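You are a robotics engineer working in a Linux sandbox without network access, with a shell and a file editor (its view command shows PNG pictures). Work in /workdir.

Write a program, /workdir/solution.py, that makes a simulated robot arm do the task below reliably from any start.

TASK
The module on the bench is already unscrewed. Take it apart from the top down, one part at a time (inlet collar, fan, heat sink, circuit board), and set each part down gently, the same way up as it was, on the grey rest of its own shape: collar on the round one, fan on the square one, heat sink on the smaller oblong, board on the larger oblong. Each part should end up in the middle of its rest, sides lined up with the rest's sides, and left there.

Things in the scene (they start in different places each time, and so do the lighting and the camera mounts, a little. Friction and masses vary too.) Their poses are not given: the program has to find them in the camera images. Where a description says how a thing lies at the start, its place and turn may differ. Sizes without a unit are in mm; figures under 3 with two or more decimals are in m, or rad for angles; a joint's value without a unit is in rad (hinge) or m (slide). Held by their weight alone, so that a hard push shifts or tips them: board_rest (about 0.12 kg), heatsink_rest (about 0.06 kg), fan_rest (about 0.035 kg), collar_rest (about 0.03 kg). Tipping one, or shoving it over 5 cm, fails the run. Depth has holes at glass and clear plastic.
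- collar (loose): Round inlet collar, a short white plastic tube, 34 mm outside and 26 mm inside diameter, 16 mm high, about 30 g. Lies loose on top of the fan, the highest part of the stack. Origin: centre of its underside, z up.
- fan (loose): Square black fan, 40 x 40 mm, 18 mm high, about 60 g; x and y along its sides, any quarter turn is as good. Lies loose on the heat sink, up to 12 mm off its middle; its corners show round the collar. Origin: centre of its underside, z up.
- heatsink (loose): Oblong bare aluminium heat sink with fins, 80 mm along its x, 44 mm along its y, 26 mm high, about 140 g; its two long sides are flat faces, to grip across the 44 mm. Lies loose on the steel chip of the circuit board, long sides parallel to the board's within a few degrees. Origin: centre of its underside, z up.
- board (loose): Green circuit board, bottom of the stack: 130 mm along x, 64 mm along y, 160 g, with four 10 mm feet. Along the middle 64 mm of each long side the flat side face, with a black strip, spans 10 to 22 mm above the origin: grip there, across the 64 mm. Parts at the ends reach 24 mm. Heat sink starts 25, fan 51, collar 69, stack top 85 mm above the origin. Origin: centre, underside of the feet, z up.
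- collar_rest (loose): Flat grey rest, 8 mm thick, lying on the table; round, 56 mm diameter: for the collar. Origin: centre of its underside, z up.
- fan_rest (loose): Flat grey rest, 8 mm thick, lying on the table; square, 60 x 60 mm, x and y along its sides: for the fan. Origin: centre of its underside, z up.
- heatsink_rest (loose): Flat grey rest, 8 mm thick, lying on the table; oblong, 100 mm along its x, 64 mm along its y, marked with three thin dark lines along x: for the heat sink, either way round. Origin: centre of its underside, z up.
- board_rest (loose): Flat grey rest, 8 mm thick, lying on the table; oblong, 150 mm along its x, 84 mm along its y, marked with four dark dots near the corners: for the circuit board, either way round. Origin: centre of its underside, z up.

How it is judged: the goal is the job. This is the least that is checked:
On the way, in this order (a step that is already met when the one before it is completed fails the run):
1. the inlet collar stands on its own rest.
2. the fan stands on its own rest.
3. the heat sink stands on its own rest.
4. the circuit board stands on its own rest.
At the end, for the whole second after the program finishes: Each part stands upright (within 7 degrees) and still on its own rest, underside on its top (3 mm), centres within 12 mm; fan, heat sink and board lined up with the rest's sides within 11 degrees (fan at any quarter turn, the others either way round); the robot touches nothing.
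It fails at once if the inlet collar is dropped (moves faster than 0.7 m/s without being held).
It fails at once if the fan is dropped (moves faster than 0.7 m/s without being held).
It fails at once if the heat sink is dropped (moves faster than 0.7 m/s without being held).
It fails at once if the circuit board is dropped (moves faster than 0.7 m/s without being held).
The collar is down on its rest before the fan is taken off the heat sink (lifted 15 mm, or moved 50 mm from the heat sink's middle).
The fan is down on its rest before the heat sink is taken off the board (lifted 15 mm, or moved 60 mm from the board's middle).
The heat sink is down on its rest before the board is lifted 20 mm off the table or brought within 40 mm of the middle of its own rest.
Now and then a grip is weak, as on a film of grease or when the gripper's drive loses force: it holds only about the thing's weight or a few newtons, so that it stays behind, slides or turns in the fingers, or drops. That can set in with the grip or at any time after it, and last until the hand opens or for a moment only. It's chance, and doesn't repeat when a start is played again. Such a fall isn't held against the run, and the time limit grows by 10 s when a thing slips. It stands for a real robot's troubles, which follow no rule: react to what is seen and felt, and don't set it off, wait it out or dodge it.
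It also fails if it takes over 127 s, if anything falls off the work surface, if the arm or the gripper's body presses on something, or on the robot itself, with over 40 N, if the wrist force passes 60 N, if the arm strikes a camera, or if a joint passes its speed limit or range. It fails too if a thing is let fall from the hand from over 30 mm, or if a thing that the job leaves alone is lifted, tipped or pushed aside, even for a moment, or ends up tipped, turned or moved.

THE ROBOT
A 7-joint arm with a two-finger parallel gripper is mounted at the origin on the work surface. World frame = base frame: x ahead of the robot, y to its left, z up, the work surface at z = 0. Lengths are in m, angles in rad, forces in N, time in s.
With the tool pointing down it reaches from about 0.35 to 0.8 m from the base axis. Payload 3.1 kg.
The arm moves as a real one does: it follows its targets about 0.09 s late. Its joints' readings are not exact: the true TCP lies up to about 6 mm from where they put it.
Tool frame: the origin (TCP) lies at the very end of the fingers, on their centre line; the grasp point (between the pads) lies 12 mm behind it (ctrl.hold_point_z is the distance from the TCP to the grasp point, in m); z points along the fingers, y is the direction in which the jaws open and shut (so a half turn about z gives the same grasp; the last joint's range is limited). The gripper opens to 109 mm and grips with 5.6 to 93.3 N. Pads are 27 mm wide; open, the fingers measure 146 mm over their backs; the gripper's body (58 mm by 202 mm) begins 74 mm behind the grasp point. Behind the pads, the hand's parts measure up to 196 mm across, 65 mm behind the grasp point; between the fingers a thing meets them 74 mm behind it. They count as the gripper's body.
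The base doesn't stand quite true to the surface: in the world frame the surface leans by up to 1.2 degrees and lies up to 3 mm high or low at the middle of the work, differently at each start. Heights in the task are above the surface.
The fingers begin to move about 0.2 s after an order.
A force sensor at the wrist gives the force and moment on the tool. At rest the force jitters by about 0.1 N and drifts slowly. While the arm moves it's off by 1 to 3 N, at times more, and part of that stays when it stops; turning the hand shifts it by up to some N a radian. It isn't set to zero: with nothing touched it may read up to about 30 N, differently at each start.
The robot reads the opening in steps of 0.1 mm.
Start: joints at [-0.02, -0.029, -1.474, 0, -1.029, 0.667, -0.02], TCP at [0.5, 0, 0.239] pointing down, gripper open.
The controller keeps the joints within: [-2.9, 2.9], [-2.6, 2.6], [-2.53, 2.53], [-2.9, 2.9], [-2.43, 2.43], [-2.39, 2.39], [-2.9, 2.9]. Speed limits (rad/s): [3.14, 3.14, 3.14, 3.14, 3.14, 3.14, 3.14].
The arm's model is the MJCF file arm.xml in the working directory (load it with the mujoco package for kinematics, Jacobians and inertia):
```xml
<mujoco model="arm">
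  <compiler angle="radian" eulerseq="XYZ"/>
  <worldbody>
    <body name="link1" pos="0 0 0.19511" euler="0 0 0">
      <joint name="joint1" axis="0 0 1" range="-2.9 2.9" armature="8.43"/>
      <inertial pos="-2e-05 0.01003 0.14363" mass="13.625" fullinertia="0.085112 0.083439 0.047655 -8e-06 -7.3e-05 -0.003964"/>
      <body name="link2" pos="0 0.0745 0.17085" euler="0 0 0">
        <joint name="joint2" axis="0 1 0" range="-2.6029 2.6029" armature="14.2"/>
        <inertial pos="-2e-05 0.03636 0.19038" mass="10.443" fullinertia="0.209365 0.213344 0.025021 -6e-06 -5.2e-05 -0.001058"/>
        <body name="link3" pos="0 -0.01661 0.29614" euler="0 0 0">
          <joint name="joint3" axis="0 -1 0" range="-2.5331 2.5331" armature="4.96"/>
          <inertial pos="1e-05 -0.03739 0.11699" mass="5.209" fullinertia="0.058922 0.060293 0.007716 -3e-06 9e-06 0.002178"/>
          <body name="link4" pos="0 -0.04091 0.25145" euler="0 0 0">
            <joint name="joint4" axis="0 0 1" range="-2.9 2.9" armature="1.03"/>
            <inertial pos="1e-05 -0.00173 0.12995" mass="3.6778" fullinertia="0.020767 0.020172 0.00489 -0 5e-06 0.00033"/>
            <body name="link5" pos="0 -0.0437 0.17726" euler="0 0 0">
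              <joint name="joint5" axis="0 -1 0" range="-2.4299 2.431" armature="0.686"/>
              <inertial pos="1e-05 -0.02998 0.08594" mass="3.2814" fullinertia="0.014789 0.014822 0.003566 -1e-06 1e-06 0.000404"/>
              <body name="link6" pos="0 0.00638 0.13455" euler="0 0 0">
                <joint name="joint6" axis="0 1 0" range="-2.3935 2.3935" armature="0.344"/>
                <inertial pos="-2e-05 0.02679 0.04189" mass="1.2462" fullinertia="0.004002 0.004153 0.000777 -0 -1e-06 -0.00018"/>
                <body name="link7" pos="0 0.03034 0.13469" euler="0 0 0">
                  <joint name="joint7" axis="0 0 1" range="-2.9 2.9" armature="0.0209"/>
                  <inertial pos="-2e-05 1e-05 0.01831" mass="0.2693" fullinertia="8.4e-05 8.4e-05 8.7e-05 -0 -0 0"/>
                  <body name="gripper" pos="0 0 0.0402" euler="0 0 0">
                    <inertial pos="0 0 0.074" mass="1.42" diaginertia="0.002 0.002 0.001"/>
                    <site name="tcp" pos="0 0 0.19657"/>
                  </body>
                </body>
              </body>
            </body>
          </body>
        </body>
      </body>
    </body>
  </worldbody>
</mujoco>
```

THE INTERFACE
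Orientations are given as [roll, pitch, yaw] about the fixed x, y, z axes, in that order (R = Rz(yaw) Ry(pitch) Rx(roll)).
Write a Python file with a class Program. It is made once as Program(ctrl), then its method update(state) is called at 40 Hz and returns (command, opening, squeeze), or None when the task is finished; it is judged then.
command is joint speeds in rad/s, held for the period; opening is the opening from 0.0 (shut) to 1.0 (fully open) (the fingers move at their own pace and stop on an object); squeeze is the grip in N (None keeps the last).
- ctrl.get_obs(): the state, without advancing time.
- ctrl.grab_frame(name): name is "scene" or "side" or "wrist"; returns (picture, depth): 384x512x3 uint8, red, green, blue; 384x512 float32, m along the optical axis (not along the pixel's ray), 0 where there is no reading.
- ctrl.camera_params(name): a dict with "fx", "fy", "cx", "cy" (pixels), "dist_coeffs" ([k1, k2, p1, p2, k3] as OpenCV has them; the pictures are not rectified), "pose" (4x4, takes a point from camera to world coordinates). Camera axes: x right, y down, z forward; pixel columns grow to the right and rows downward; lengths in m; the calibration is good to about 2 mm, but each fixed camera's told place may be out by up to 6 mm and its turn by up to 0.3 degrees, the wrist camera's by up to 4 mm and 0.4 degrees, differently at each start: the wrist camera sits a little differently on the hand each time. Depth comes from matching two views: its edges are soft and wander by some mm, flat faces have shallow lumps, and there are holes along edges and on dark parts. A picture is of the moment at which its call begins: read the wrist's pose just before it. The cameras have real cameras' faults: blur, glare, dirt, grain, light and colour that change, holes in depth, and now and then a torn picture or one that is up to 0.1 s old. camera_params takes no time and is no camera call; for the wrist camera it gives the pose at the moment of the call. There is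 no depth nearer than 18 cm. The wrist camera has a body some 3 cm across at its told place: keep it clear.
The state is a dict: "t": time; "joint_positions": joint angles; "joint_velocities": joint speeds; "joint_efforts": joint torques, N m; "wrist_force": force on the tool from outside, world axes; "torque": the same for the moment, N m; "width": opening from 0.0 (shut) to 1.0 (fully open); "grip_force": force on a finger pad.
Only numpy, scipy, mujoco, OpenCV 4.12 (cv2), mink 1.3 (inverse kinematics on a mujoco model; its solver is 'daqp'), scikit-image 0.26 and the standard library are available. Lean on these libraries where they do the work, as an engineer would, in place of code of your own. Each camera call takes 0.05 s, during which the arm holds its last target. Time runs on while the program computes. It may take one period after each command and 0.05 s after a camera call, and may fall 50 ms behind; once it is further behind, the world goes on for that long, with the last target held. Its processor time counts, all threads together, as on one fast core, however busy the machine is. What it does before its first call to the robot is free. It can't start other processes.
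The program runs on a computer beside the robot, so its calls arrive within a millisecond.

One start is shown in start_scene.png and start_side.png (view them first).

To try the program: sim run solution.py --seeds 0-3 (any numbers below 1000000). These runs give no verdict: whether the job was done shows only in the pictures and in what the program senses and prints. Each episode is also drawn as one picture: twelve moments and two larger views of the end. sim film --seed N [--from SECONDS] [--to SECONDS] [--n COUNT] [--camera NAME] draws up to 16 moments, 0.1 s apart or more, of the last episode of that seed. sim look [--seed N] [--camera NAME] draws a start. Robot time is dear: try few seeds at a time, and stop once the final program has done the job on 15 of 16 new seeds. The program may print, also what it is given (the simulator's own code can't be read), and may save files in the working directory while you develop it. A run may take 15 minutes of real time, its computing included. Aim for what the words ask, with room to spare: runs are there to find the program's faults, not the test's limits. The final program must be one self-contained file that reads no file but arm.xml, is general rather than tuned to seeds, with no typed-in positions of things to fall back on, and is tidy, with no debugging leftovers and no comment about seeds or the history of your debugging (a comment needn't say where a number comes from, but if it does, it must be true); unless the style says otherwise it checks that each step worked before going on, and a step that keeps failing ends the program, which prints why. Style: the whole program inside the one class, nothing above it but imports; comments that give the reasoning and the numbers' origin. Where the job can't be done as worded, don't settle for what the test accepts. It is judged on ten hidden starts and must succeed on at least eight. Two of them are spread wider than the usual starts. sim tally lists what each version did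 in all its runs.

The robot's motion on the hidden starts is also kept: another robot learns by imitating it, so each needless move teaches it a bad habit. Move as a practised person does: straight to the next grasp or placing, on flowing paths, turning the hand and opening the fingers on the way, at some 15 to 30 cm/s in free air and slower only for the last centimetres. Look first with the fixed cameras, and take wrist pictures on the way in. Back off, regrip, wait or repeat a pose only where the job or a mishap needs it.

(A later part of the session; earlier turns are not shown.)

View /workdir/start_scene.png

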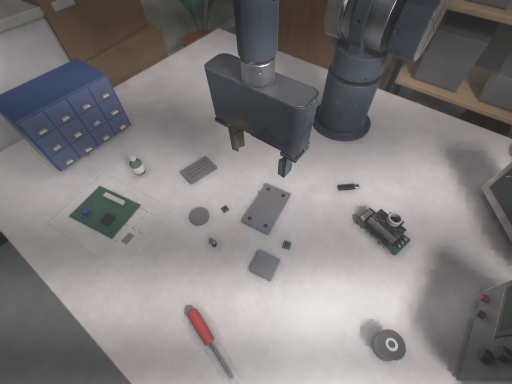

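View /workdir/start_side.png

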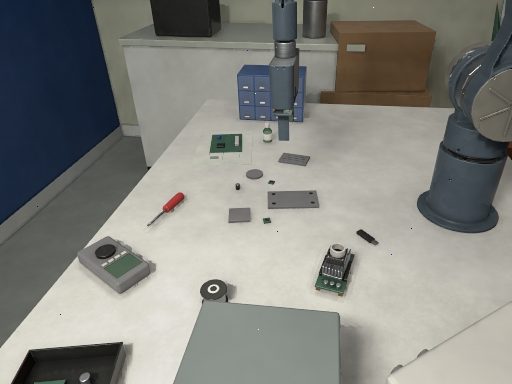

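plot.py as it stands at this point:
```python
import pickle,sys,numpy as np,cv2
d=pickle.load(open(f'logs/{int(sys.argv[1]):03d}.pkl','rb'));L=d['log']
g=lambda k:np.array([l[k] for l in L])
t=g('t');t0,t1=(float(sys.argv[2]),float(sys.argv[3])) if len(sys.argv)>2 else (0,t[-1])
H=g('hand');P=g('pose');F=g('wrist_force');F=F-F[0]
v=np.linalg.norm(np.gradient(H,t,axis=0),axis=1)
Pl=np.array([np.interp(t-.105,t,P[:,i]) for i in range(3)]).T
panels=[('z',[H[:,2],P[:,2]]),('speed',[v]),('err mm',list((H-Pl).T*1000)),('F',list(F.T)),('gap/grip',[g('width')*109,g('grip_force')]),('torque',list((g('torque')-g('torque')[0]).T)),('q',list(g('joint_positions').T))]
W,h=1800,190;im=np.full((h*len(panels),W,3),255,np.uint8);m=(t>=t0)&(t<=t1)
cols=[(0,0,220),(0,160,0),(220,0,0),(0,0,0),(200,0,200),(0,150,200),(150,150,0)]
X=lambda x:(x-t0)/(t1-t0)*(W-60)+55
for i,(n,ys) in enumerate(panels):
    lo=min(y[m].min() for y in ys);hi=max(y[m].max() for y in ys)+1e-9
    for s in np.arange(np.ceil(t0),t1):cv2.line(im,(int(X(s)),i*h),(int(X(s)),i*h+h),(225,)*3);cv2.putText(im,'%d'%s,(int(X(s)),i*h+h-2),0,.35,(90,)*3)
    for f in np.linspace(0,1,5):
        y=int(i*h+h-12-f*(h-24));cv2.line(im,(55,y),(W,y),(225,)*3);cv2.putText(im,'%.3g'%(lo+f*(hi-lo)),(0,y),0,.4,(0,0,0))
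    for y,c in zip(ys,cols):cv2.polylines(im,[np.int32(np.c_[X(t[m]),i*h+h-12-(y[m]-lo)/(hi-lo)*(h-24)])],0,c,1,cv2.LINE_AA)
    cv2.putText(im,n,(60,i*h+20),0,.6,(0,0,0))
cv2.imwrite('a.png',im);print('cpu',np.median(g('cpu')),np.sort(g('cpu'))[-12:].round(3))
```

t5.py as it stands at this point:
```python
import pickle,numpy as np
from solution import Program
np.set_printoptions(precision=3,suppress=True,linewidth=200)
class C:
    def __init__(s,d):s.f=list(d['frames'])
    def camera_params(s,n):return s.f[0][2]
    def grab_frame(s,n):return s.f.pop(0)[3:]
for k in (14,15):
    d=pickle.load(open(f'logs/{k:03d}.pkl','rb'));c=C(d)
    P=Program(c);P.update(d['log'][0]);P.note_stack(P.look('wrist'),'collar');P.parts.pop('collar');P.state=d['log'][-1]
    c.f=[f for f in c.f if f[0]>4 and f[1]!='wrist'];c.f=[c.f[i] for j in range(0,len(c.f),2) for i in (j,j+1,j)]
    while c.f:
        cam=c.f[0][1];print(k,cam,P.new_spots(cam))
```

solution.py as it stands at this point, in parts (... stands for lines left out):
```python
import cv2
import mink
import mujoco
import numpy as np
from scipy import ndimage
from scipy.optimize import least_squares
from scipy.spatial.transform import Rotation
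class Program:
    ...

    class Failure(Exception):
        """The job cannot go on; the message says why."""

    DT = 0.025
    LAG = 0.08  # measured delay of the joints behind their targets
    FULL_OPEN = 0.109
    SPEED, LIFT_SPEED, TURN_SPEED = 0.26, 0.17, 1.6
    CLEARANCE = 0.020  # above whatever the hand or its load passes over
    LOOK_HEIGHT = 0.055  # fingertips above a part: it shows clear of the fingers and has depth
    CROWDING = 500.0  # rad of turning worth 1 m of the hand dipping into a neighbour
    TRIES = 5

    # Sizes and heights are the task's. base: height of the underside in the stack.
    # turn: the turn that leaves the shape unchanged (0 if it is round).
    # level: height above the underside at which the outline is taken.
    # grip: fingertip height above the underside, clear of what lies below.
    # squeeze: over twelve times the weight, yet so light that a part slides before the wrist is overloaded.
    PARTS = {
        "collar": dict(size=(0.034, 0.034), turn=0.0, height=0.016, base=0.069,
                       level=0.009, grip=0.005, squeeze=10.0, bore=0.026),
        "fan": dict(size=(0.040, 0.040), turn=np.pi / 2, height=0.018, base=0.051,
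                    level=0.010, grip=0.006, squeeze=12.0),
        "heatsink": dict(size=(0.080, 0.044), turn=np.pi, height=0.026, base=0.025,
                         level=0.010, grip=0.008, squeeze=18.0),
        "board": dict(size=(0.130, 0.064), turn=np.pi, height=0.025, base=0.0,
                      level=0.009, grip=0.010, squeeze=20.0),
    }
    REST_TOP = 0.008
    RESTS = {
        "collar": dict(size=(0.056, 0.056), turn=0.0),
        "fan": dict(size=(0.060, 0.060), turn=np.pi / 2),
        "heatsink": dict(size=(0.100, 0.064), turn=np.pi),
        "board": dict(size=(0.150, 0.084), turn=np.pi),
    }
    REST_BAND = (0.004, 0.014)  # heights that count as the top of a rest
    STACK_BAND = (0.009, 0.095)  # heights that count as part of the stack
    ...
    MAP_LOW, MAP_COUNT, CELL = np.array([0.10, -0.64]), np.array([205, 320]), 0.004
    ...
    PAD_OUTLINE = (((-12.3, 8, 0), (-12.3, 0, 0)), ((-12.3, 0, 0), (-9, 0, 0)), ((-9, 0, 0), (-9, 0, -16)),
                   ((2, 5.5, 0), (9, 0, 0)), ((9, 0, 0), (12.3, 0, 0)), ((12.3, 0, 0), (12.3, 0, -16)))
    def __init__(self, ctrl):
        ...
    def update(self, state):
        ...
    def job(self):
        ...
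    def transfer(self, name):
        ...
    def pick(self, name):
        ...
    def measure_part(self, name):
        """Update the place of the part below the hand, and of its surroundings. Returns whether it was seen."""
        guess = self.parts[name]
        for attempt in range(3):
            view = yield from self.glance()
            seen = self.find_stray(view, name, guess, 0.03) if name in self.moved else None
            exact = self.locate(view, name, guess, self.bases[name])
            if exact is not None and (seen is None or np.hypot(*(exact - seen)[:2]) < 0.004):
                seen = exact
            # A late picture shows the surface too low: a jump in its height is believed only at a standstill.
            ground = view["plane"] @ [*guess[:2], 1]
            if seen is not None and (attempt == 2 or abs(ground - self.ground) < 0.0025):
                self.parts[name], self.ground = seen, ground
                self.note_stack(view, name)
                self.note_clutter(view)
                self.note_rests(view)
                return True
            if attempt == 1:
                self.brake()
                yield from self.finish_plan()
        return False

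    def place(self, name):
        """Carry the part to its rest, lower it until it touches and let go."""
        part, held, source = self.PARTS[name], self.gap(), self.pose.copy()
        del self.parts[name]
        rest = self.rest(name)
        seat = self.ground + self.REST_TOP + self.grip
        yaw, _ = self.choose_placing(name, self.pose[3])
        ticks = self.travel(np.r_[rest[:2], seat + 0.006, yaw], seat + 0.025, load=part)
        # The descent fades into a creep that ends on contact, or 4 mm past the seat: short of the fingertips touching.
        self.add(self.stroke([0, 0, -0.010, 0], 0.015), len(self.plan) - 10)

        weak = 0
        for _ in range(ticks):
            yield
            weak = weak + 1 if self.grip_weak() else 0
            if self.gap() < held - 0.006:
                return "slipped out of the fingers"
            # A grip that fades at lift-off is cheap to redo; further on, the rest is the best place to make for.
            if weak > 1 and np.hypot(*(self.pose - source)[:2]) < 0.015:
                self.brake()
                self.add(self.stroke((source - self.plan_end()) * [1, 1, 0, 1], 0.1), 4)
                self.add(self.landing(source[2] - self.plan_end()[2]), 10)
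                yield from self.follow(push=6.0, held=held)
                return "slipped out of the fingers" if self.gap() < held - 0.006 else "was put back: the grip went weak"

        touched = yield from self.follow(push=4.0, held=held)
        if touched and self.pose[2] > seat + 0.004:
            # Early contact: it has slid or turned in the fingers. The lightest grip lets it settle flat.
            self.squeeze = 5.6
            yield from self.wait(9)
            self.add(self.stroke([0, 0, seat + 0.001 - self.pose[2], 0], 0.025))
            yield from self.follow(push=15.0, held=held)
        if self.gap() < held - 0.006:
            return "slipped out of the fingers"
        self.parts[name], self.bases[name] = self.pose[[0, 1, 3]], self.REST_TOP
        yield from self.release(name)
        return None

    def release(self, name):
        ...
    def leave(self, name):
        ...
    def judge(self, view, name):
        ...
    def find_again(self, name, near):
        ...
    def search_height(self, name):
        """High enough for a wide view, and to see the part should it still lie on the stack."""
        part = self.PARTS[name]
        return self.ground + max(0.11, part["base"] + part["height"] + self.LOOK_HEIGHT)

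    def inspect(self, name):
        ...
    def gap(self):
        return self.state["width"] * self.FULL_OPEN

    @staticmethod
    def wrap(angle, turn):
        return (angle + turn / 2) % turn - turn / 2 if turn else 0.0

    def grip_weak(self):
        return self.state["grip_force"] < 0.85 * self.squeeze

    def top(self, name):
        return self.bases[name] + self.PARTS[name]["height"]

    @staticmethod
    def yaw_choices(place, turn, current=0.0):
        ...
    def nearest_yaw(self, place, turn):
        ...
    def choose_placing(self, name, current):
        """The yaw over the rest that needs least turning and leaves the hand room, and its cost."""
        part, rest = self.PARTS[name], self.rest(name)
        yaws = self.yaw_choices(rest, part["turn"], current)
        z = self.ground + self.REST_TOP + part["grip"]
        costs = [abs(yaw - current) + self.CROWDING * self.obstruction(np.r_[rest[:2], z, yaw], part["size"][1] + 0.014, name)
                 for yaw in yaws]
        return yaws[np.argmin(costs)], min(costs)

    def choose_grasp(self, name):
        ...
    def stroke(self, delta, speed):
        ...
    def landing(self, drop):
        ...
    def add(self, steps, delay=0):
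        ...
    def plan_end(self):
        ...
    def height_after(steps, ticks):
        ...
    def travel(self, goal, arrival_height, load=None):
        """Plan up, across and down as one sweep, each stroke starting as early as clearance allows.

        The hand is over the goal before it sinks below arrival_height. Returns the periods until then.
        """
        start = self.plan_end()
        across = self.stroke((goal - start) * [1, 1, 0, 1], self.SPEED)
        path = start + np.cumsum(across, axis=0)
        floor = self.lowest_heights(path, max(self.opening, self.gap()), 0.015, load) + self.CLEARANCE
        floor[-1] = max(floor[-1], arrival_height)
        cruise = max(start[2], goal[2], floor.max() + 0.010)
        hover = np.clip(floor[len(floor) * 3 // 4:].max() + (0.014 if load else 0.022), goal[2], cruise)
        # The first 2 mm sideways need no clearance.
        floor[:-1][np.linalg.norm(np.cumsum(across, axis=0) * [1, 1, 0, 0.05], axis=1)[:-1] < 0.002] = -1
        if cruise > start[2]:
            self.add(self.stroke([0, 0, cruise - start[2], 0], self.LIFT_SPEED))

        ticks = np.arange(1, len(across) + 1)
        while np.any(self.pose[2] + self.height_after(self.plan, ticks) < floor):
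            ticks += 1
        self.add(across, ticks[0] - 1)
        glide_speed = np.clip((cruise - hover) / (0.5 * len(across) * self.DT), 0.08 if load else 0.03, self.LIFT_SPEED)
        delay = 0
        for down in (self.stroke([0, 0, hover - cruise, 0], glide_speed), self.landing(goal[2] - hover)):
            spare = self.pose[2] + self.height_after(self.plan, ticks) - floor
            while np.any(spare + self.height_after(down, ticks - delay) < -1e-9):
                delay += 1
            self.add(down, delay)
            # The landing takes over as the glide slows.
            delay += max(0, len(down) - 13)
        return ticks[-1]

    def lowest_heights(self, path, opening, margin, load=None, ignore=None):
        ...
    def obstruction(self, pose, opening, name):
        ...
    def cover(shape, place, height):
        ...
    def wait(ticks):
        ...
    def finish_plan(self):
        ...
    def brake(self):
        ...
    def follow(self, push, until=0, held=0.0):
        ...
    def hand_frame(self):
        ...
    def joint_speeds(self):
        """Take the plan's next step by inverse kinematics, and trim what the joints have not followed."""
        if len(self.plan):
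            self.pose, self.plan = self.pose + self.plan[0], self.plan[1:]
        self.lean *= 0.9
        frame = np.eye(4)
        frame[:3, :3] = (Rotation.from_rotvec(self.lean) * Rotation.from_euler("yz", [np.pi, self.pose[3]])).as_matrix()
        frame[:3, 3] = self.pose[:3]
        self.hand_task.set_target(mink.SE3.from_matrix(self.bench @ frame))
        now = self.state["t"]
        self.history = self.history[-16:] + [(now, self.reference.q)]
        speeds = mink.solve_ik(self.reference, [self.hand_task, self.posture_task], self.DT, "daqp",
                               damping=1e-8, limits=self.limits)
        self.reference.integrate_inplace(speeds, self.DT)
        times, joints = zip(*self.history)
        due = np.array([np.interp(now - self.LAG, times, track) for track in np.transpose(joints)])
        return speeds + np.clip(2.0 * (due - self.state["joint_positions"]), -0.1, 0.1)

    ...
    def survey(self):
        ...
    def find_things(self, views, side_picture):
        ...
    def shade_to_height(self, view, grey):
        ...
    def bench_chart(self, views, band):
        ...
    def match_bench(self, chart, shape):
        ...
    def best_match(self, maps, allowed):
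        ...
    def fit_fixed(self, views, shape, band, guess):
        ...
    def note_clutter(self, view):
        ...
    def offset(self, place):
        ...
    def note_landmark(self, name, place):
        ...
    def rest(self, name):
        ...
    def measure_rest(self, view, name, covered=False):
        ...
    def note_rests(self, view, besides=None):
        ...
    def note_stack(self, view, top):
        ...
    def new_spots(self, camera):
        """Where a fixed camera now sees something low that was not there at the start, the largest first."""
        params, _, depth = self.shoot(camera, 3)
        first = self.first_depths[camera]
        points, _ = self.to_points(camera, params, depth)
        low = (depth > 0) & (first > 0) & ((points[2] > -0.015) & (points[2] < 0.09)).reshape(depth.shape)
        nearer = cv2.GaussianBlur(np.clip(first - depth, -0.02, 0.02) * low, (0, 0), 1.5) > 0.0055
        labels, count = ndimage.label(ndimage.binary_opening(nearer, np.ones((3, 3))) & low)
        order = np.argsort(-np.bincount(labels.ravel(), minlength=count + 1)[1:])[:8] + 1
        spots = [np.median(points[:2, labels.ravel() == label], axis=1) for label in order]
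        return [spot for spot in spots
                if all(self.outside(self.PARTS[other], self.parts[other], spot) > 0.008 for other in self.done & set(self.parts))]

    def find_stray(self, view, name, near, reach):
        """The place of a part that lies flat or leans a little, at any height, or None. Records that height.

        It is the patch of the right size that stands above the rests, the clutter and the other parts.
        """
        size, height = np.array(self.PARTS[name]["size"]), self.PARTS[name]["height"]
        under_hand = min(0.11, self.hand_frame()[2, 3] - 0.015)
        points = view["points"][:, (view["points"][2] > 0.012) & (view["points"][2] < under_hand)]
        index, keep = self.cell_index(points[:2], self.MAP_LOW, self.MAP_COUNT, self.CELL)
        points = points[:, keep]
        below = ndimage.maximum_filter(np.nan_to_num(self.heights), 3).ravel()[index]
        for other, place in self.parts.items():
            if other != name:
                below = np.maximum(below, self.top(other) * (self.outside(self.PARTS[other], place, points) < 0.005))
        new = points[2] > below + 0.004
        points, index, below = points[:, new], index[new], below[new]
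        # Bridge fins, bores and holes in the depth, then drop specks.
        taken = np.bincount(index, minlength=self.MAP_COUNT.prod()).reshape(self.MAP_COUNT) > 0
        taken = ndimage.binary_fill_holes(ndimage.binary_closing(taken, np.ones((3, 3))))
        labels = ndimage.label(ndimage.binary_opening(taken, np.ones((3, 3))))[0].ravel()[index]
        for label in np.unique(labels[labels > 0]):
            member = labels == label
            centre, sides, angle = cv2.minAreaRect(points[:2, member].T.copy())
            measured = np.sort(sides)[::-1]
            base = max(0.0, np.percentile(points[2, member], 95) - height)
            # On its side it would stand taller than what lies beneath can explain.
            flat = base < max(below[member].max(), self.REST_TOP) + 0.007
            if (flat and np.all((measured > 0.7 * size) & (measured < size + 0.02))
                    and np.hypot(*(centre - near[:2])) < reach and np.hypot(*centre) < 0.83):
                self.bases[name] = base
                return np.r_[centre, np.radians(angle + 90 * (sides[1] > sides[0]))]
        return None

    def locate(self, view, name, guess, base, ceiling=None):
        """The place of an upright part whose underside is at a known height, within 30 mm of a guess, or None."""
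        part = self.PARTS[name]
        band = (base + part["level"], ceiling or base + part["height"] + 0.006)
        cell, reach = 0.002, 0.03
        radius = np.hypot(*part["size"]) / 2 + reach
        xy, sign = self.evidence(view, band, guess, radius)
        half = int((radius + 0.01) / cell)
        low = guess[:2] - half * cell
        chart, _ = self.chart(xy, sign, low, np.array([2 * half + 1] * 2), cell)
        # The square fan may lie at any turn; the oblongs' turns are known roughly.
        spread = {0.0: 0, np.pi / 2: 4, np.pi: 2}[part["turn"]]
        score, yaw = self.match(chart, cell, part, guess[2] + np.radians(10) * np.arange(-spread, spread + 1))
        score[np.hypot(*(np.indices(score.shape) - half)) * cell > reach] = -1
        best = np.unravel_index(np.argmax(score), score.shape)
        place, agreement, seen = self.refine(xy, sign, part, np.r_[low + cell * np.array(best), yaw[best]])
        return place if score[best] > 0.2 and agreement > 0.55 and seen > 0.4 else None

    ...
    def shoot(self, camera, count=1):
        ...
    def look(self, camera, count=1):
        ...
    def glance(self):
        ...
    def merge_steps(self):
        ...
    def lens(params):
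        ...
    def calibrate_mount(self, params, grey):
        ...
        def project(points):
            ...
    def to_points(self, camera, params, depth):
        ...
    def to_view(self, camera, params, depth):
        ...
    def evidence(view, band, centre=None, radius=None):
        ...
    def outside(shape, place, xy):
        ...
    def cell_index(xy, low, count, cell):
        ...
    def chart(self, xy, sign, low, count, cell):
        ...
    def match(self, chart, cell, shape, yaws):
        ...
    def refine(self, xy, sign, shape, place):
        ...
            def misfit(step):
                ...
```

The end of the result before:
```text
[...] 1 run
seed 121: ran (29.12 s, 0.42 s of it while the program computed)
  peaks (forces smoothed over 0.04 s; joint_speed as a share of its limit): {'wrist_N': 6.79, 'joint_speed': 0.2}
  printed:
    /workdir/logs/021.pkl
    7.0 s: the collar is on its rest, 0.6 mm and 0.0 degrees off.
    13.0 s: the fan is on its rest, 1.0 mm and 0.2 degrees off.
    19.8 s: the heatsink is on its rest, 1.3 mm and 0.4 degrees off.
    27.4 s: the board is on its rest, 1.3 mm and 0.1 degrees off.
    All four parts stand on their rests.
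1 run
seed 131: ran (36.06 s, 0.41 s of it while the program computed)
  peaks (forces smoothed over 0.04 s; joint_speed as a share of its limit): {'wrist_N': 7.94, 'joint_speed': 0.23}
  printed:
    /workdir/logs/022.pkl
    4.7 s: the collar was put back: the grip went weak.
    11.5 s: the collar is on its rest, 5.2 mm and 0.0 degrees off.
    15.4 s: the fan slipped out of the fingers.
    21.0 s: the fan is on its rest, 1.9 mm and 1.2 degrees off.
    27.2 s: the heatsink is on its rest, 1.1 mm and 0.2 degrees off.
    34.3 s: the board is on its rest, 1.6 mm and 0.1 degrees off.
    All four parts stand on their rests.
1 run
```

```bash
cd /workdir; cat > t7.py <<'E'
import pickle,numpy as np
np.set_printoptions(precision=1,suppress=True,linewidth=200)
for k in (19,20,21,22):
    d=pickle.load(open(f'logs/{k:03d}.pkl','rb'));print(k,{n:(v*[1000,1000,57]) for n,v in d['offsets'].items()})
    L=d['log'];G=np.array([l['grip_force'] for l in L])
    for i in np.flatnonzero((G[:-1]>1)!=(G[1:]>1)):print('   ',round(L[i]['t'],1),'rel' if G[i]>1 else 'grip',(L[i]['hand']-L[i]['pose'][:3])*1000,L[i]['pose']*1000)
    for fi,name,g,base,a,kw,res in d['calls']:
        if base==.008:print('  placed',name,(res-g)*[1000,1000,57])
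E
python t7.py; python plot.py 22 0 22
```

View /workdir/a.png

```text
19 {'fan': array([1.3, 3.5, 0. ]), 'module': array([ 2.3,  6.6, -0.2]), 'collar': array([1.1, 6.5, 0. ]), 'heatsink': array([1.7, 4.6, 2. ]), 'board': array([1.3, 6.2, 0.1])}
    2.8 grip [0.8 0.4 0.8] [509.   96.6  74.1   0.2]
    5.4 rel [ 1.   0.2 -0. ] [686.9 -36.   14.2   0.2]
    8.5 grip [ 0.2  0.4 -0.2] [ 509.    95.5   57.  -697.2]
    10.9 rel [ 1.4 -0.2 -0. ] [ 607.8  224.1   14.8 -175.3]
    13.8 grip [0.3 0.3 0.1] [508.6  95.7  33.  931.4]
    17.7 rel [ 0.4 -0.9 -0. ] [ 330.3 -364.5   15.2 -388.8]
    21.8 grip [0.9 0.5 0.5] [508.3  97.4   9.9 936.8]
    24.6 rel [ 1.5 -0.1  0. ] [566.3 346.   19.7 195.7]
  placed collar [0.5 0.4 0. ]
  placed fan [ 1.6 -0.5 -0.7]
  placed heatsink [-0.2 -1.   0. ]
  placed board [ 1.4 -0.3 -0.1]
20 {'collar': array([ 8.9, -0. ,  0. ]), 'heatsink': array([ 9. , -1. , -0.1]), 'module': array([ 7.5,  1.2, -0. ]), 'board': array([ 5.8,  0.7, -0.1])}
    3.2 grip [1.3 0.5 1.2] [595.6 229.3  74.6   0.2]
    6.5 rel [ 0.3 -0.3 -0. ] [ 593.5 -168.3   14.2    0.2]
    10.2 grip [0.9 0.7 0.6] [ 597.3  230.1   57.6 -101.2]
    14.2 rel [-0.2  0.1  0. ] [ 356.  -285.7   14.3 -478.6]
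    18.6 grip [1.4 1.  1. ] [  598.    237.2    33.6 -1632.7]
    21.1 rel [ 0.3 -0.1  0. ] [ 566.5   38.9   17.  -423. ]
    24.1 grip [1.1 0.7 0.6] [  598.9   238.9    10.6 -1646. ]
    27.0 rel [ 0.2 -0.1  0. ] [ 353.6  398.1   19.1 -258.1]
  placed collar [-1.3 -0.5  0. ]
  placed fan [-1.4 -0.  -0.7]
  placed heatsink [ 0.5 -1.1  0.2]
  placed board [ 0.6 -1.  -0. ]
21 {'collar': array([ 7.4, -1.8,  0. ]), 'fan': array([ 7.4, -3. ,  1.1]), 'heatsink': array([ 6.1, -2.9,  0.4]), 'board': array([ 6.5, -3.5, -0.2]), 'module': array([ 9. , -2.3,  0.7])}
    3.8 grip [ 1.1 -0.9  1. ] [ 501.8 -379.4   74.6    0.2]
    6.4 rel [0.5 0.1 0.1] [ 583.1 -186.    14.     0.2]
    9.4 grip [ 0.8 -0.5  0.5] [ 502.6 -380.5   57.6  -94.8]
    12.4 rel [ 0.2  0.3 -0. ] [469.1 -58.2  14.2 125.5]
    15.9 grip [ 1.3 -1.   1.1] [ 505.2 -380.5   33.6  -65.9]
    19.2 rel [0.9 0.  0. ] [575.6  27.   17.1 200.4]
    23.0 grip [ 1.2 -0.9  0.9] [ 507.7 -380.4   10.6  -77.3]
    26.8 rel [ 0.1  0.5 -0. ] [ 534.4  150.8   18.9 -136.6]
  placed collar [-0.5  0.3  0. ]
  placed fan [-0.6 -0.  -0.4]
  placed heatsink [-0.3 -0.8  0.1]
  placed board [-0.9  0.   0.2]
22 {'collar': array([ 0.6, -3.5,  0. ]), 'fan': array([ 0.1, -4.3,  0.9]), 'heatsink': array([ 0.5, -3.9,  0.2]), 'board': array([ 0.1, -2.8,  0.1]), 'module': array([-0.2, -4.5,  0.5])}
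    3.5 grip [ 0.6 -0.4  0.6] [ 402.9 -298.9   74.3    0.1]
    4.9 rel [ 0.2 -0.1  0. ] [ 402.9 -298.9   74.3    0.1]
    7.3 grip [ 0.2 -0.5  0.4] [ 398.5 -304.7   77.     0.1]
    10.9 rel [ 0.7  0.1 -0.1] [612.9 139.9  16.5   0.1]
    14.9 grip [ 0.3 -0.2 -0.1] [ 401.5 -299.1   57.2  367.4]
    15.4 rel [-0.1 -0.3 -2.3] [ 401.5 -299.1   71.3  367.4]
    17.8 grip [ 0.4 -0.3  0.5] [ 402.8 -304.6   58.9  362.2]
    20.4 rel [ 1.  -0.4  0. ] [ 592.8 -181.8   16.3 1053.3]
    23.5 grip [ 0.5 -0.3  0.4] [ 407.8 -297.1   33.3  336.1]
    26.5 rel [0.6 0.3 0. ] [484.4  14.8  16.3 239.1]
    30.0 grip [ 0.7 -0.5  0.5] [ 408.7 -295.5   10.3  350. ]
    33.7 rel [ 0.   0.3 -0. ] [454.7 211.4  18.7  94. ]
  placed collar [4.3 0.1 0. ]
  placed fan [ 0.9 -0.9 -0.5]
  placed heatsink [ 0.4 -0.3  0.1]
  placed board [-0.3 -0.4 -0. ]
cpu 0.0 [0.022 0.022 0.023 0.025 0.026 0.027 0.028 0.028 0.028 0.041 0.046 0.475]
```

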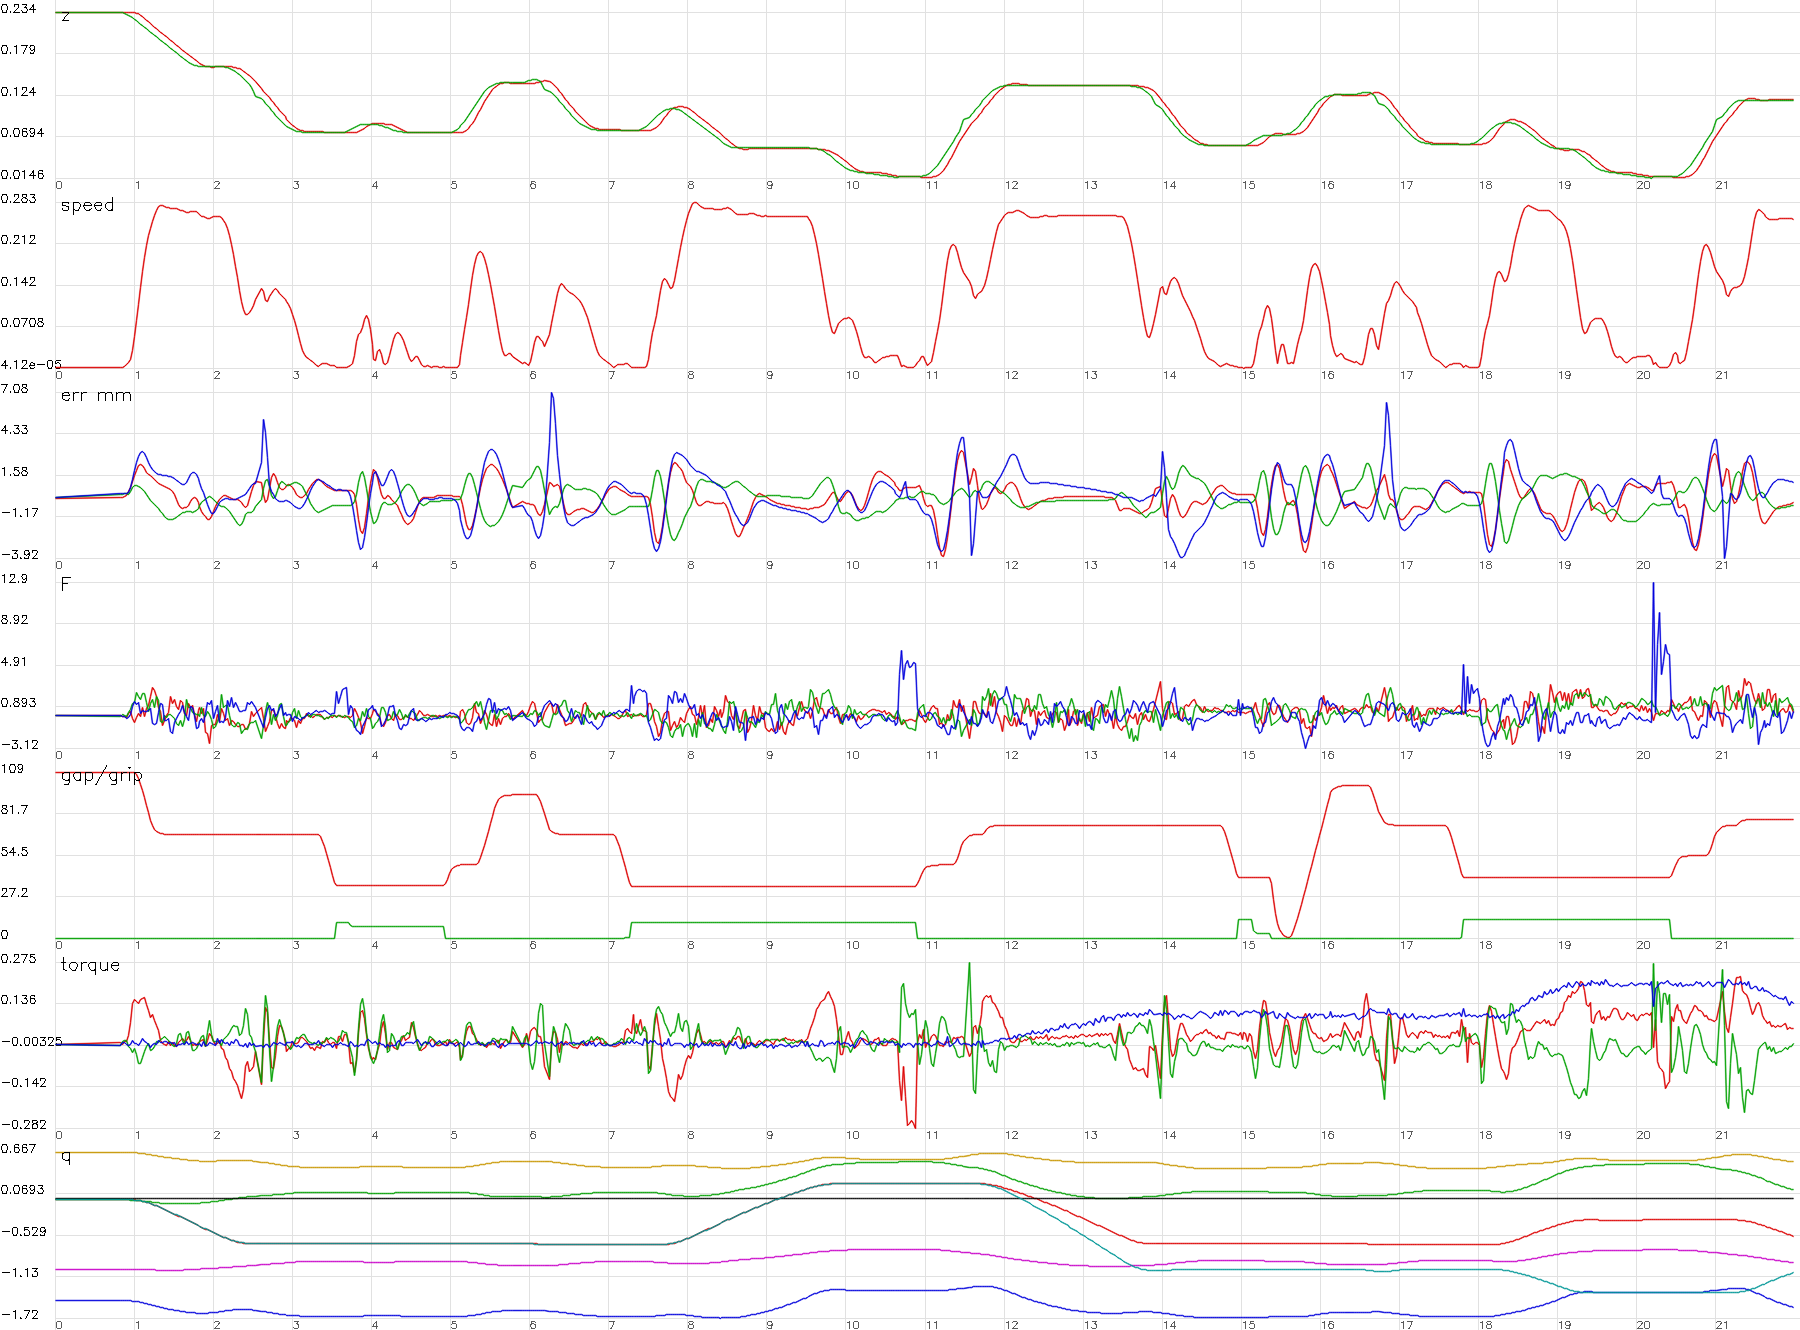

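```bash
cd /workdir; cat > ed.py <<'E'
s=open('solution.py').read()
def rep(a,b):
    global s
    assert s.count(a)==1,(s.count(a),a)
    s=s.replace(a,b)
rep('''            seen = self.find_stray(view, name, guess, 0.03) if name in self.moved else None
            exact = self.locate(view, name, guess, self.bases[name])
            if exact is not None and (seen is None or np.hypot(*(exact - seen)[:2]) < 0.004):
                seen = exact
''','''            seen = self.locate(view, name, guess, self.bases[name])
            if seen is None and name in self.moved:
                seen = self.find_stray(view, name, guess, 0.03)
''')
rep('''                self.bases[name] = base
                return np.r_[centre, np.radians(angle + 90 * (sides[1] > sides[0]))]
''','''                self.bases[name] = base
                rough = np.r_[centre, np.radians(angle + 90 * (sides[1] > sides[0]))]
                exact = self.locate(view, name, rough, base)
                return rough if exact is None else exact
''')
rep("agreement > 0.55 and seen > 0.4","agreement > 0.65 and seen > 0.4")
rep("        cruise = max(start[2], goal[2], floor.max() + 0.010)\n","        cruise = max(goal[2], start[2] if start[2] >= floor.max() else floor.max() + 0.010)\n")
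rep('part["base"] + part["height"] + self.LOOK_HEIGHT)','part["base"] + part["height"] + self.LOOK_HEIGHT + 0.005)')
rep("np.percentile(points[2, member], 95) - height","np.percentile(points[2, member], 90) - height")
open('solution.py','w').write(s)
E
python ed.py; cat > t5.py <<'E'
import pickle,numpy as np
from solution import Program
np.set_printoptions(precision=4,suppress=True,linewidth=200)
class C:
    def __init__(s,d):s.f=list(d['frames'])
    def camera_params(s,n):return s.f[0][2]
    def grab_frame(s,n):return s.f.pop(0)[3:]
d=pickle.load(open(f'logs/022.pkl','rb'));c=C(d)
P=Program(c);P.update(d['log'][0]);v=P.look('wrist');P.note_stack(v,'collar');P.note_clutter(v)
print([(x[0],x[1],x[3]) for x in d['calls'] if not x[5]])
while c.f:
    t=c.f[0][0];P.state=min(d['log'],key=lambda l:abs(l['t']-t));v=P.look('wrist');n='collar' if t<10 else 'fan'
    if t>10:P.parts.pop('collar',0)
    if t<7 or 13<t<18:
        r=P.find_stray(v,n,P.parts[n],.05);print(round(t,1),n,r,P.bases[n], r is not None and P.lowest_heights(np.r_[r[:2],0,0][None],.07,.002,ignore=n))
E
python t5.py
```

```text
[(7, 'collar', 0.069), (8, 'collar', 0.069), (11, 'collar', np.float32(0.06967687)), (12, 'collar', 0.008), (13, 'fan', 0.051), (16, 'fan', np.float32(0.051743947)), (17, 'fan', 0.008), (18, 'heatsink', 0.025), (19, 'heatsink', 0.008), (20, 'board', 0.0), (21, 'board', 0.008)]
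5.8 collar [ 0.4023 -0.2991  0.898 ] 0.06935993 [0.069]
5.8 collar [ 0.4024 -0.2994  0.6668] 0.06938913 [0.069]
6.2 collar [ 0.4023 -0.3015  0.6224] 0.069388285 [0.069]
13.9 fan [ 0.4014 -0.299   0.3663] 0.051611103 [0.051]
16.3 fan [ 0.402  -0.3017  0.3507] 0.051568367 [0.051]
16.3 fan [ 0.4019 -0.3017  0.3622] 0.051581576 [0.051]
16.7 fan None 0.051581576 False
```

```bash
cd /workdir; awk 'length>120{print FNR": "$0}' solution.py; sed -n '/    def locate/,$p' solution.py; python -m pyflakes solution.py 2>&1 | head
```

```text
387:         costs = [abs(yaw - current) + self.CROWDING * self.obstruction(np.r_[rest[:2], z, yaw], part["size"][1] + 0.014, name)
682:         place, agreement, seen = self.refine(*self.evidence(view, band, guess, np.hypot(*shape["size"]) / 2), shape, guess)
716:                 if all(self.outside(self.PARTS[other], self.parts[other], spot) > 0.008 for other in self.done & set(self.parts))]
799:         return np.array([[params["fx"], 0, params["cx"]], [0, params["fy"], params["cy"]], [0, 0, 1]]), params["dist_coeffs"]
824:             across = np.sum(cv2.remap(slopes, project(points + shifts[:, None]), None, cv2.INTER_LINEAR) * normals, axis=2)
880:         return np.maximum(abs(cos * dx + sin * dy) - shape["size"][0] / 2, abs(cos * dy - sin * dx) - shape["size"][1] / 2)
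891:         total, hits = (cv2.GaussianBlur(np.float32(np.bincount(index, weights, count.prod()).reshape(count)), (3, 3), 0.6)
    def locate(self, view, name, guess, base, ceiling=None):
        """The place of an upright part whose underside is at a known height, within 30 mm of a guess, or None."""
        part = self.PARTS[name]
        band = (base + part["level"], ceiling or base + part["height"] + 0.006)
        cell, reach = 0.002, 0.03
        radius = np.hypot(*part["size"]) / 2 + reach
        xy, sign = self.evidence(view, band, guess, radius)
        half = int((radius + 0.01) / cell)
        low = guess[:2] - half * cell
        chart, _ = self.chart(xy, sign, low, np.array([2 * half + 1] * 2), cell)
        # The square fan may lie at any turn; the oblongs' turns are known roughly.
        spread = {0.0: 0, np.pi / 2: 4, np.pi: 2}[part["turn"]]
        score, yaw = self.match(chart, cell, part, guess[2] + np.radians(10) * np.arange(-spread, spread + 1))
        score[np.hypot(*(np.indices(score.shape) - half)) * cell > reach] = -1
        best = np.unravel_index(np.argmax(score), score.shape)
        place, agreement, seen = self.refine(xy, sign, part, np.r_[low + cell * np.array(best), yaw[best]])
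        return place if score[best] > 0.2 and agreement > 0.65 and seen > 0.4 else None

    # -------------------------------------------------------------- the cameras

    def shoot(self, camera, count=1):
        """Parameters, grey picture and depth, averaged over frames: their noise is independent."""
        params = self.ctrl.camera_params(camera)
        pictures, depths = zip(*(self.ctrl.grab_frame(camera) for _ in range(count)))
        grey = np.mean([cv2.cvtColor(picture, cv2.COLOR_RGB2GRAY) for picture in pictures], axis=0, dtype=np.float32)
        return params, grey, sum(depths) / np.maximum(sum(np.float32(depth > 0) for depth in depths), 1)

    def look(self, camera, count=1):
        params, _, depth = self.shoot(camera, count)
        return self.to_view(camera, params, depth)

    def glance(self):
        """A wrist picture on the move.

        The call holds the arm's target for two periods; a double step before and after keeps the hand flowing.
        """
        self.merge_steps()
        yield
        self.merge_steps()
        return self.look("wrist")

    def merge_steps(self):
        self.plan = np.vstack([self.plan[:2].sum(axis=0), self.plan[2:]])

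    @staticmethod
    def lens(params):
        return np.array([[params["fx"], 0, params["cx"]], [0, params["fy"], params["cy"]], [0, 0, 1]]), params["dist_coeffs"]

    def calibrate_mount(self, params, grey):
        """Correct the wrist camera's told place by where the open fingers really appear."""
        to_camera = np.linalg.inv(params["pose"]) @ self.hand_frame()
        turn = cv2.Rodrigues(to_camera[:3, :3])[0]

        def project(points):
            pixels = cv2.projectPoints(points.reshape(-1, 3), turn, to_camera[:3, 3], *self.lens(params))[0]
            return np.float32(pixels).reshape(*points.shape[:-1], 2)

        points, normals = [], []
        for side in (-1, 1):
            for ends in (np.array(self.PAD_OUTLINE) / 1000 + [0, self.gap() / 2, 0]) * [1, side, 1]:
                du, dv = np.diff(project(ends), axis=0)[0]
                for point in np.linspace(*ends, int(np.hypot(du, dv) / 3) + 3)[1:-1]:
                    points.append(point)
                    normals.append(side * np.array([dv, -du]) / np.hypot(du, dv))
        points, normals = np.array(points), np.array(normals)
        # The pads are darker than the bench, so brightness rises outward across their outline.
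        smooth = cv2.GaussianBlur(np.log(grey + 8), (0, 0), 1.0)
        slopes = np.dstack([cv2.Sobel(smooth, -1, 1, 0), cv2.Sobel(smooth, -1, 0, 1)])
        shift = np.zeros(3)
        for step, count in ((0.0012, 4), (0.0004, 2)):
            shifts = shift + step * (np.indices([2 * count + 1] * 3).reshape(3, -1).T - count)
            across = np.sum(cv2.remap(slopes, project(points + shifts[:, None]), None, cv2.INTER_LINEAR) * normals, axis=2)
            scores = np.tanh(across / 2).mean(axis=1)
            shift = shifts[np.argmax(scores)]
        if scores.max() > 0.3:
            self.mount[:3, 3] = -to_camera[:3, :3] @ shift

    def to_points(self, camera, params, depth):
        """Every pixel's point in the bench frame, and the camera's position."""
        if camera not in self.rays:
            pixels = np.float32(np.indices(depth.shape)[::-1].reshape(2, -1).T)
            flat = cv2.undistortPoints(pixels[:, None], *self.lens(params))[:, 0]
            self.rays[camera] = np.vstack([flat.T, np.ones(len(flat), np.float32)])
        pose = np.float32(np.linalg.inv(self.bench) @ params["pose"] @ (self.mount if camera == "wrist" else np.eye(4)))
        return pose[:3, :3] @ (self.rays[camera] * depth.ravel()) + pose[:3, 3:], pose[:3, 3]

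    def to_view(self, camera, params, depth):
        """A depth picture as points (x, y, height above the surface as that same picture shows it)."""
        points, eye = self.to_points(camera, params, depth)
        pixels = (depth.ravel() > 0) & (points[2] > -0.05) & (points[2] < 0.19)
        if camera != "wrist":
            # Their soft edges leave points in mid-air wherever the depth jumps.
            near, far = -cv2.dilate(np.where(depth > 0, -depth, -9), None), cv2.dilate(depth, None)
            pixels &= (far - near < 0.04 * depth).ravel()
        points = np.compress(pixels, points, axis=1)
        sample = points[:, ::23].astype(float)
        sample = sample[:, (np.hypot(*sample[:2]) < 0.9) & (sample[0] > 0.15) & (abs(sample[1]) < 0.55)]
        design = np.c_[sample[:2].T, np.ones(sample.shape[1])]
        plane = np.array([0, 0, np.percentile(sample[2], 30) if sample.size else 0])
        for band in (0.006, 0.004, 0.004, 0.003, 0.003):
            near = abs(sample[2] - design @ plane) < band
            plane = np.linalg.lstsq(design[near], sample[2, near], rcond=None)[0]
        points[2] -= np.float32(plane[:2]) @ points[:2] + np.float32(plane[2])
        return dict(points=points, pixels=pixels, plane=plane, eye=eye - [0, 0, plane @ [*eye[:2], 1]])

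    @staticmethod
    def evidence(view, band, centre=None, radius=None):
        """Where a thing whose top is in a band of heights is (+1) and is not (-1).

        A ray that gets below the band says "not here" at the spot where it
        passes the band's floor, which keeps slanted views free of parallax.
        """
        points, eye = view["points"], np.float32(view["eye"])
        stop = (eye[2] - np.maximum(points[2], band[0])) / (eye[2] - points[2])
        xy, height = eye[:2, None] + (points[:2] - eye[:2, None]) * stop, points[2]
        if centre is not None:
            near = np.all(abs(xy - np.float32(centre[:2, None])) < radius + 0.015, axis=0)
            xy, height = np.compress(near, xy, axis=1), height[near]
        return xy, np.where(height > band[1], -1, np.clip((height - band[0]) / 0.002, -1, 1))

    @staticmethod
    def outside(shape, place, xy):
        """How far points lie outside a shape's outline (negative inside)."""
        dx, dy = xy[0] - place[0], xy[1] - place[1]
        if not shape["turn"]:
            return np.hypot(dx, dy) - shape["size"][0] / 2
        cos, sin = np.cos(place[2]), np.sin(place[2])
        return np.maximum(abs(cos * dx + sin * dy) - shape["size"][0] / 2, abs(cos * dy - sin * dx) - shape["size"][1] / 2)

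    @staticmethod
    def cell_index(xy, low, count, cell):
        index = np.rint((xy - low[:, None]) / cell).astype(int)
        keep = np.all((index >= 0) & (index < count[:, None]), axis=0)
        return (index[0] * count[1] + index[1])[keep], keep

    def chart(self, xy, sign, low, count, cell):
        """Evidence averaged on a grid seen from above, and which cells have any."""
        index, keep = self.cell_index(xy, low, count, cell)
        total, hits = (cv2.GaussianBlur(np.float32(np.bincount(index, weights, count.prod()).reshape(count)), (3, 3), 0.6)
                       for weights in (sign[keep], None))
        return total / (hits + 0.02), hits > 0.05

    def match(self, chart, cell, shape, yaws):
        """Per cell, the best contrast (1 at most) between the shape and a 10 mm rim round it, and its yaw."""
        half = int((np.hypot(*shape["size"]) / 2 + 0.014) / cell)
        grid = np.mgrid[-half:half + 1, -half:half + 1] * cell
        best, best_yaw = np.full(chart.shape, -1, np.float32), np.zeros(chart.shape)
        for yaw in yaws:
            distance = self.outside(shape, (0, 0, yaw), grid)
            inner = np.clip(0.5 - distance / cell, 0, 1)
            rim = np.clip(0.5 - (distance - 0.010) / cell, 0, 1) - inner
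            if "bore" in shape:
                inner *= distance > (shape["bore"] - shape["size"][0]) / 2 - 0.001
            kernel = np.float32(inner / inner.sum() - rim / rim.sum()) / 2
            score = cv2.filter2D(chart, -1, kernel, borderType=cv2.BORDER_CONSTANT)
            best_yaw[score > best] = yaw
            best = np.maximum(best, score)
        return best, best_yaw

    def refine(self, xy, sign, shape, place):
        """Fit an outline to the evidence along it.

        Returns the place, how well the evidence agrees (1 at most) and the share of the outline in view.
        """
        scale = 0.001 * np.array([1, 1, 2 / shape["size"][0]])
        depth = (shape["size"][0] - shape["bore"]) / 2 if "bore" in shape else 0.008
        for _ in range(2):
            distance = self.outside(shape, place, xy)
            edge = np.flatnonzero((distance > -depth) & (distance < 0.008))
            if len(edge) < 30:
                return place, 0.0, 0.0
            edge = edge[::len(edge) // 2000 + 1]
            spots, signs, start = xy[:, edge], sign[edge], place

            def misfit(step):
                # The last terms hold the place where a half-hidden outline leaves it free.
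                return np.r_[np.tanh(self.outside(shape, start + step * scale, spots) / 0.002) + signs, 0.2 * step]

            place = start + scale * least_squares(misfit, np.zeros(3), method="lm", xtol=1e-2, ftol=1e-3,
                                                  x_scale=1.0, max_nfev=40).x
        distance = self.outside(shape, place, spots)
        bearings = np.arctan2(spots[1] - place[1], spots[0] - place[0])[abs(distance) < 0.003]
        seen = np.mean(np.histogram(bearings, 24, (-np.pi, np.pi))[0] > 0)
        return place, -np.mean(np.sign(distance) * signs), seen
```

```bash
cd /workdir; cat > ed.py <<'E'
s=open('solution.py').read()
def rep(a,b):
    global s
    assert s.count(a)==1,(s.count(a),a)
    s=s.replace(a,b)
rep('''        z = self.ground + self.REST_TOP + part["grip"]
        costs = [abs(yaw - current) + self.CROWDING * self.obstruction(np.r_[rest[:2], z, yaw], part["size"][1] + 0.014, name)
''','''        z, opening = self.ground + self.REST_TOP + part["grip"], part["size"][1] + 0.014
        costs = [abs(yaw - current) + self.CROWDING * self.obstruction(np.r_[rest[:2], z, yaw], opening, name)
''')
rep('''        place, agreement, seen = self.refine(*self.evidence(view, band, guess, np.hypot(*shape["size"]) / 2), shape, guess)
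''','''        xy, sign = self.evidence(view, band, guess, np.hypot(*shape["size"]) / 2)
        place, agreement, seen = self.refine(xy, sign, shape, guess)
''')
rep('''        return [spot for spot in spots
                if all(self.outside(self.PARTS[other], self.parts[other], spot) > 0.008 for other in self.done & set(self.parts))]
''','''        placed = [(self.PARTS[name], place) for name, place in self.parts.items() if name in self.done]
        return [spot for spot in spots if all(self.outside(part, place, spot) > 0.008 for part, place in placed)]
''')
rep('''        return np.array([[params["fx"], 0, params["cx"]], [0, params["fy"], params["cy"]], [0, 0, 1]]), params["dist_coeffs"]
''','''        matrix = np.array([[params["fx"], 0, params["cx"]], [0, params["fy"], params["cy"]], [0, 0, 1]])
        return matrix, params["dist_coeffs"]
''')
rep('''        for step, count in ((0.0012, 4), (0.0004, 2)):
''','''        # Coarse, then fine, over the 4 mm and 0.4 degrees by which the mount may be out.
        for step, count in ((0.0012, 4), (0.0004, 2)):
''')
rep('''            across = np.sum(cv2.remap(slopes, project(points + shifts[:, None]), None, cv2.INTER_LINEAR) * normals, axis=2)
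            scores = np.tanh(across / 2).mean(axis=1)
''','''            sampled = cv2.remap(slopes, project(points + shifts[:, None]), None, cv2.INTER_LINEAR)
            scores = np.tanh(np.sum(sampled * normals, axis=2) / 2).mean(axis=1)
''')
rep("        if scores.max() > 0.3:\n","        # A true fit scores 0.6 or more.\n        if scores.max() > 0.3:\n")
rep('''        if not shape["turn"]:
            return np.hypot(dx, dy) - shape["size"][0] / 2
''','''        length, width = shape["size"]
        if not shape["turn"]:
            return np.hypot(dx, dy) - length / 2
''')
rep('''abs(cos * dx + sin * dy) - shape["size"][0] / 2, abs(cos * dy - sin * dx) - shape["size"][1] / 2)''','''abs(cos * dx + sin * dy) - length / 2, abs(cos * dy - sin * dx) - width / 2)''')
rep('''        total, hits = (cv2.GaussianBlur(np.float32(np.bincount(index, weights, count.prod()).reshape(count)), (3, 3), 0.6)
                       for weights in (sign[keep], None))
''','''        sums = (np.bincount(index, weights, count.prod()).reshape(count) for weights in (sign[keep], None))
        total, hits = (cv2.GaussianBlur(np.float32(grid), (3, 3), 0.6) for grid in sums)
''')
rep("        return place if score[best] > 0.2","        # True fits agree to about 0.8 or more; glare's holes lower only the score.\n        return place if score[best] > 0.2")
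rep("        sample = points[:, ::23]","        # The surface is most of what lies within reach: fit a plane to ever closer points.\n        sample = points[:, ::23]")
rep("    # squeeze: over twelve times the weight, yet so light that a part slides before the wrist is overloaded.","    # squeeze: over twelve times the weight, yet light enough for a part to slide\n    # before the wrist feels 60 N, at friction coefficients up to 1.5.")
rep("    SPEED, LIFT_SPEED, TURN_SPEED = 0.26, 0.17, 1.6\n","    SPEED, LIFT_SPEED, TURN_SPEED = 0.26, 0.17, 1.5  # across and up together make about 0.3 m/s\n")
rep('''    def grip_weak(self):
''','''    def grip_weak(self):
        """A sound grip reads the ordered force."""
''')
rep('''        return speeds + np.clip(2.0''','''        # The joints stand up to 0.012 rad off their targets; a gain of 2/s is well damped at this lag.
        return speeds + np.clip(2.0''')
rep('''        touched = yield from self.follow(push=4.0''','''        # 4 N is just above the sensor's error on the move.
        touched = yield from self.follow(push=4.0''')
open('solution.py','w').write(s)
E
python ed.py; awk 'length>120{print FNR}' solution.py; sim run solution.py --seeds 1000-1007 | grep -v drawn
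```

```text
seed 1000: ran (29.96 s, 0.41 s of it while the program computed)
  peaks (forces smoothed over 0.04 s; joint_speed as a share of its limit): {'wrist_N': 9.65, 'joint_speed': 0.55}
  printed:
    6.4 s: the collar is on its rest, 1.3 mm and 0.0 degrees off.
    12.9 s: the fan is on its rest, 3.6 mm and 1.0 degrees off.
    20.8 s: the heatsink is on its rest, 3.4 mm and 0.6 degrees off.
    28.2 s: the board is on its rest, 1.9 mm and 0.1 degrees off.
    All four parts stand on their rests.
seed 1001: ran (27.47 s, 0.38 s of it while the program computed)
  peaks (forces smoothed over 0.04 s; joint_speed as a share of its limit): {'wrist_N': 8.0, 'joint_speed': 0.45}
  printed:
    5.9 s: the collar is on its rest, 2.1 mm and 0.0 degrees off.
    12.2 s: the fan is on its rest, 0.7 mm and 0.9 degrees off.
    19.1 s: the heatsink is on its rest, 1.6 mm and 0.7 degrees off.
    25.8 s: the board is on its rest, 2.0 mm and 0.3 degrees off.
    All four parts stand on their rests.
seed 1002: ran (33.81 s, 0.41 s of it while the program computed)
  peaks (forces smoothed over 0.04 s; joint_speed as a share of its limit): {'wrist_N': 6.8, 'joint_speed': 0.62}
  printed:
    7.6 s: the collar is on its rest, 2.2 mm and 0.0 degrees off.
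    11.3 s: the fan slipped out of the fingers.
    17.2 s: the fan is on its rest, 2.1 mm and 0.2 degrees off.
    24.6 s: the heatsink is on its rest, 3.0 mm and 0.6 degrees off.
    32.1 s: the board is on its rest, 2.8 mm and 0.2 degrees off.
    All four parts stand on their rests.
seed 1003: ran (25.72 s, 0.4 s of it while the program computed)
  peaks (forces smoothed over 0.04 s; joint_speed as a share of its limit): {'wrist_N': 8.96, 'joint_speed': 0.57}
  printed:
    5.9 s: the collar is on its rest, 0.7 mm and 0.0 degrees off.
    11.7 s: the fan is on its rest, 0.5 mm and 0.1 degrees off.
    17.6 s: the heatsink is on its rest, 0.6 mm and 0.7 degrees off.
    24.0 s: the board is on its rest, 4.7 mm and 0.0 degrees off.
    All four parts stand on their rests.
seed 1004: ran (26.62 s, 0.39 s of it while the program computed)
  peaks (forces smoothed over 0.04 s; joint_speed as a share of its limit): {'wrist_N': 7.51, 'joint_speed': 0.32}
  printed:
    6.3 s: the collar is on its rest, 2.4 mm and 0.0 degrees off.
    11.7 s: the fan is on its rest, 0.6 mm and 0.7 degrees off.
    17.7 s: the heatsink is on its rest, 1.8 mm and 0.2 degrees off.
    24.9 s: the board is on its rest, 1.4 mm and 0.3 degrees off.
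    All four parts stand on their rests.
seed 1005: ran (28.05 s, 0.42 s of it while the program computed)
  peaks (forces smoothed over 0.04 s; joint_speed as a share of its limit): {'wrist_N': 7.06, 'joint_speed': 0.4}
  printed:
    6.8 s: the collar is on its rest, 3.3 mm and 0.0 degrees off.
    13.4 s: the fan is on its rest, 3.2 mm and 0.2 degrees off.
    19.8 s: the heatsink is on its rest, 5.7 mm and 0.3 degrees off.
    26.3 s: the board is on its rest, 0.9 mm and 0.6 degrees off.
    All four parts stand on their rests.
seed 1006: ran (26.74 s, 0.37 s of it while the program computed)
  peaks (forces smoothed over 0.04 s; joint_speed as a share of its limit): {'wrist_N': 9.33, 'joint_speed': 0.57}
  printed:
    6.7 s: the collar is on its rest, 2.6 mm and 0.0 degrees off.
    13.1 s: the fan is on its rest, 1.7 mm and 0.9 degrees off.
    18.9 s: the heatsink is on its rest, 3.0 mm and 0.1 degrees off.
    25.0 s: the board is on its rest, 1.8 mm and 0.4 degrees off.
    All four parts stand on their rests.
seed 1007: ran (28.02 s, 0.4 s of it while the program computed)
  peaks (forces smoothed over 0.04 s; joint_speed as a share of its limit): {'wrist_N': 7.12, 'joint_speed': 0.57}
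  printed:
    6.2 s: the collar is on its rest, 1.2 mm and 0.0 degrees off.
    11.6 s: the fan is on its rest, 2.5 mm and 0.4 degrees off.
    18.9 s: the heatsink is on its rest, 2.4 mm and 2.1 degrees off.
    26.3 s: the board is on its rest, 2.1 mm and 0.1 degrees off.
    All four parts stand on their rests.
8 run
```

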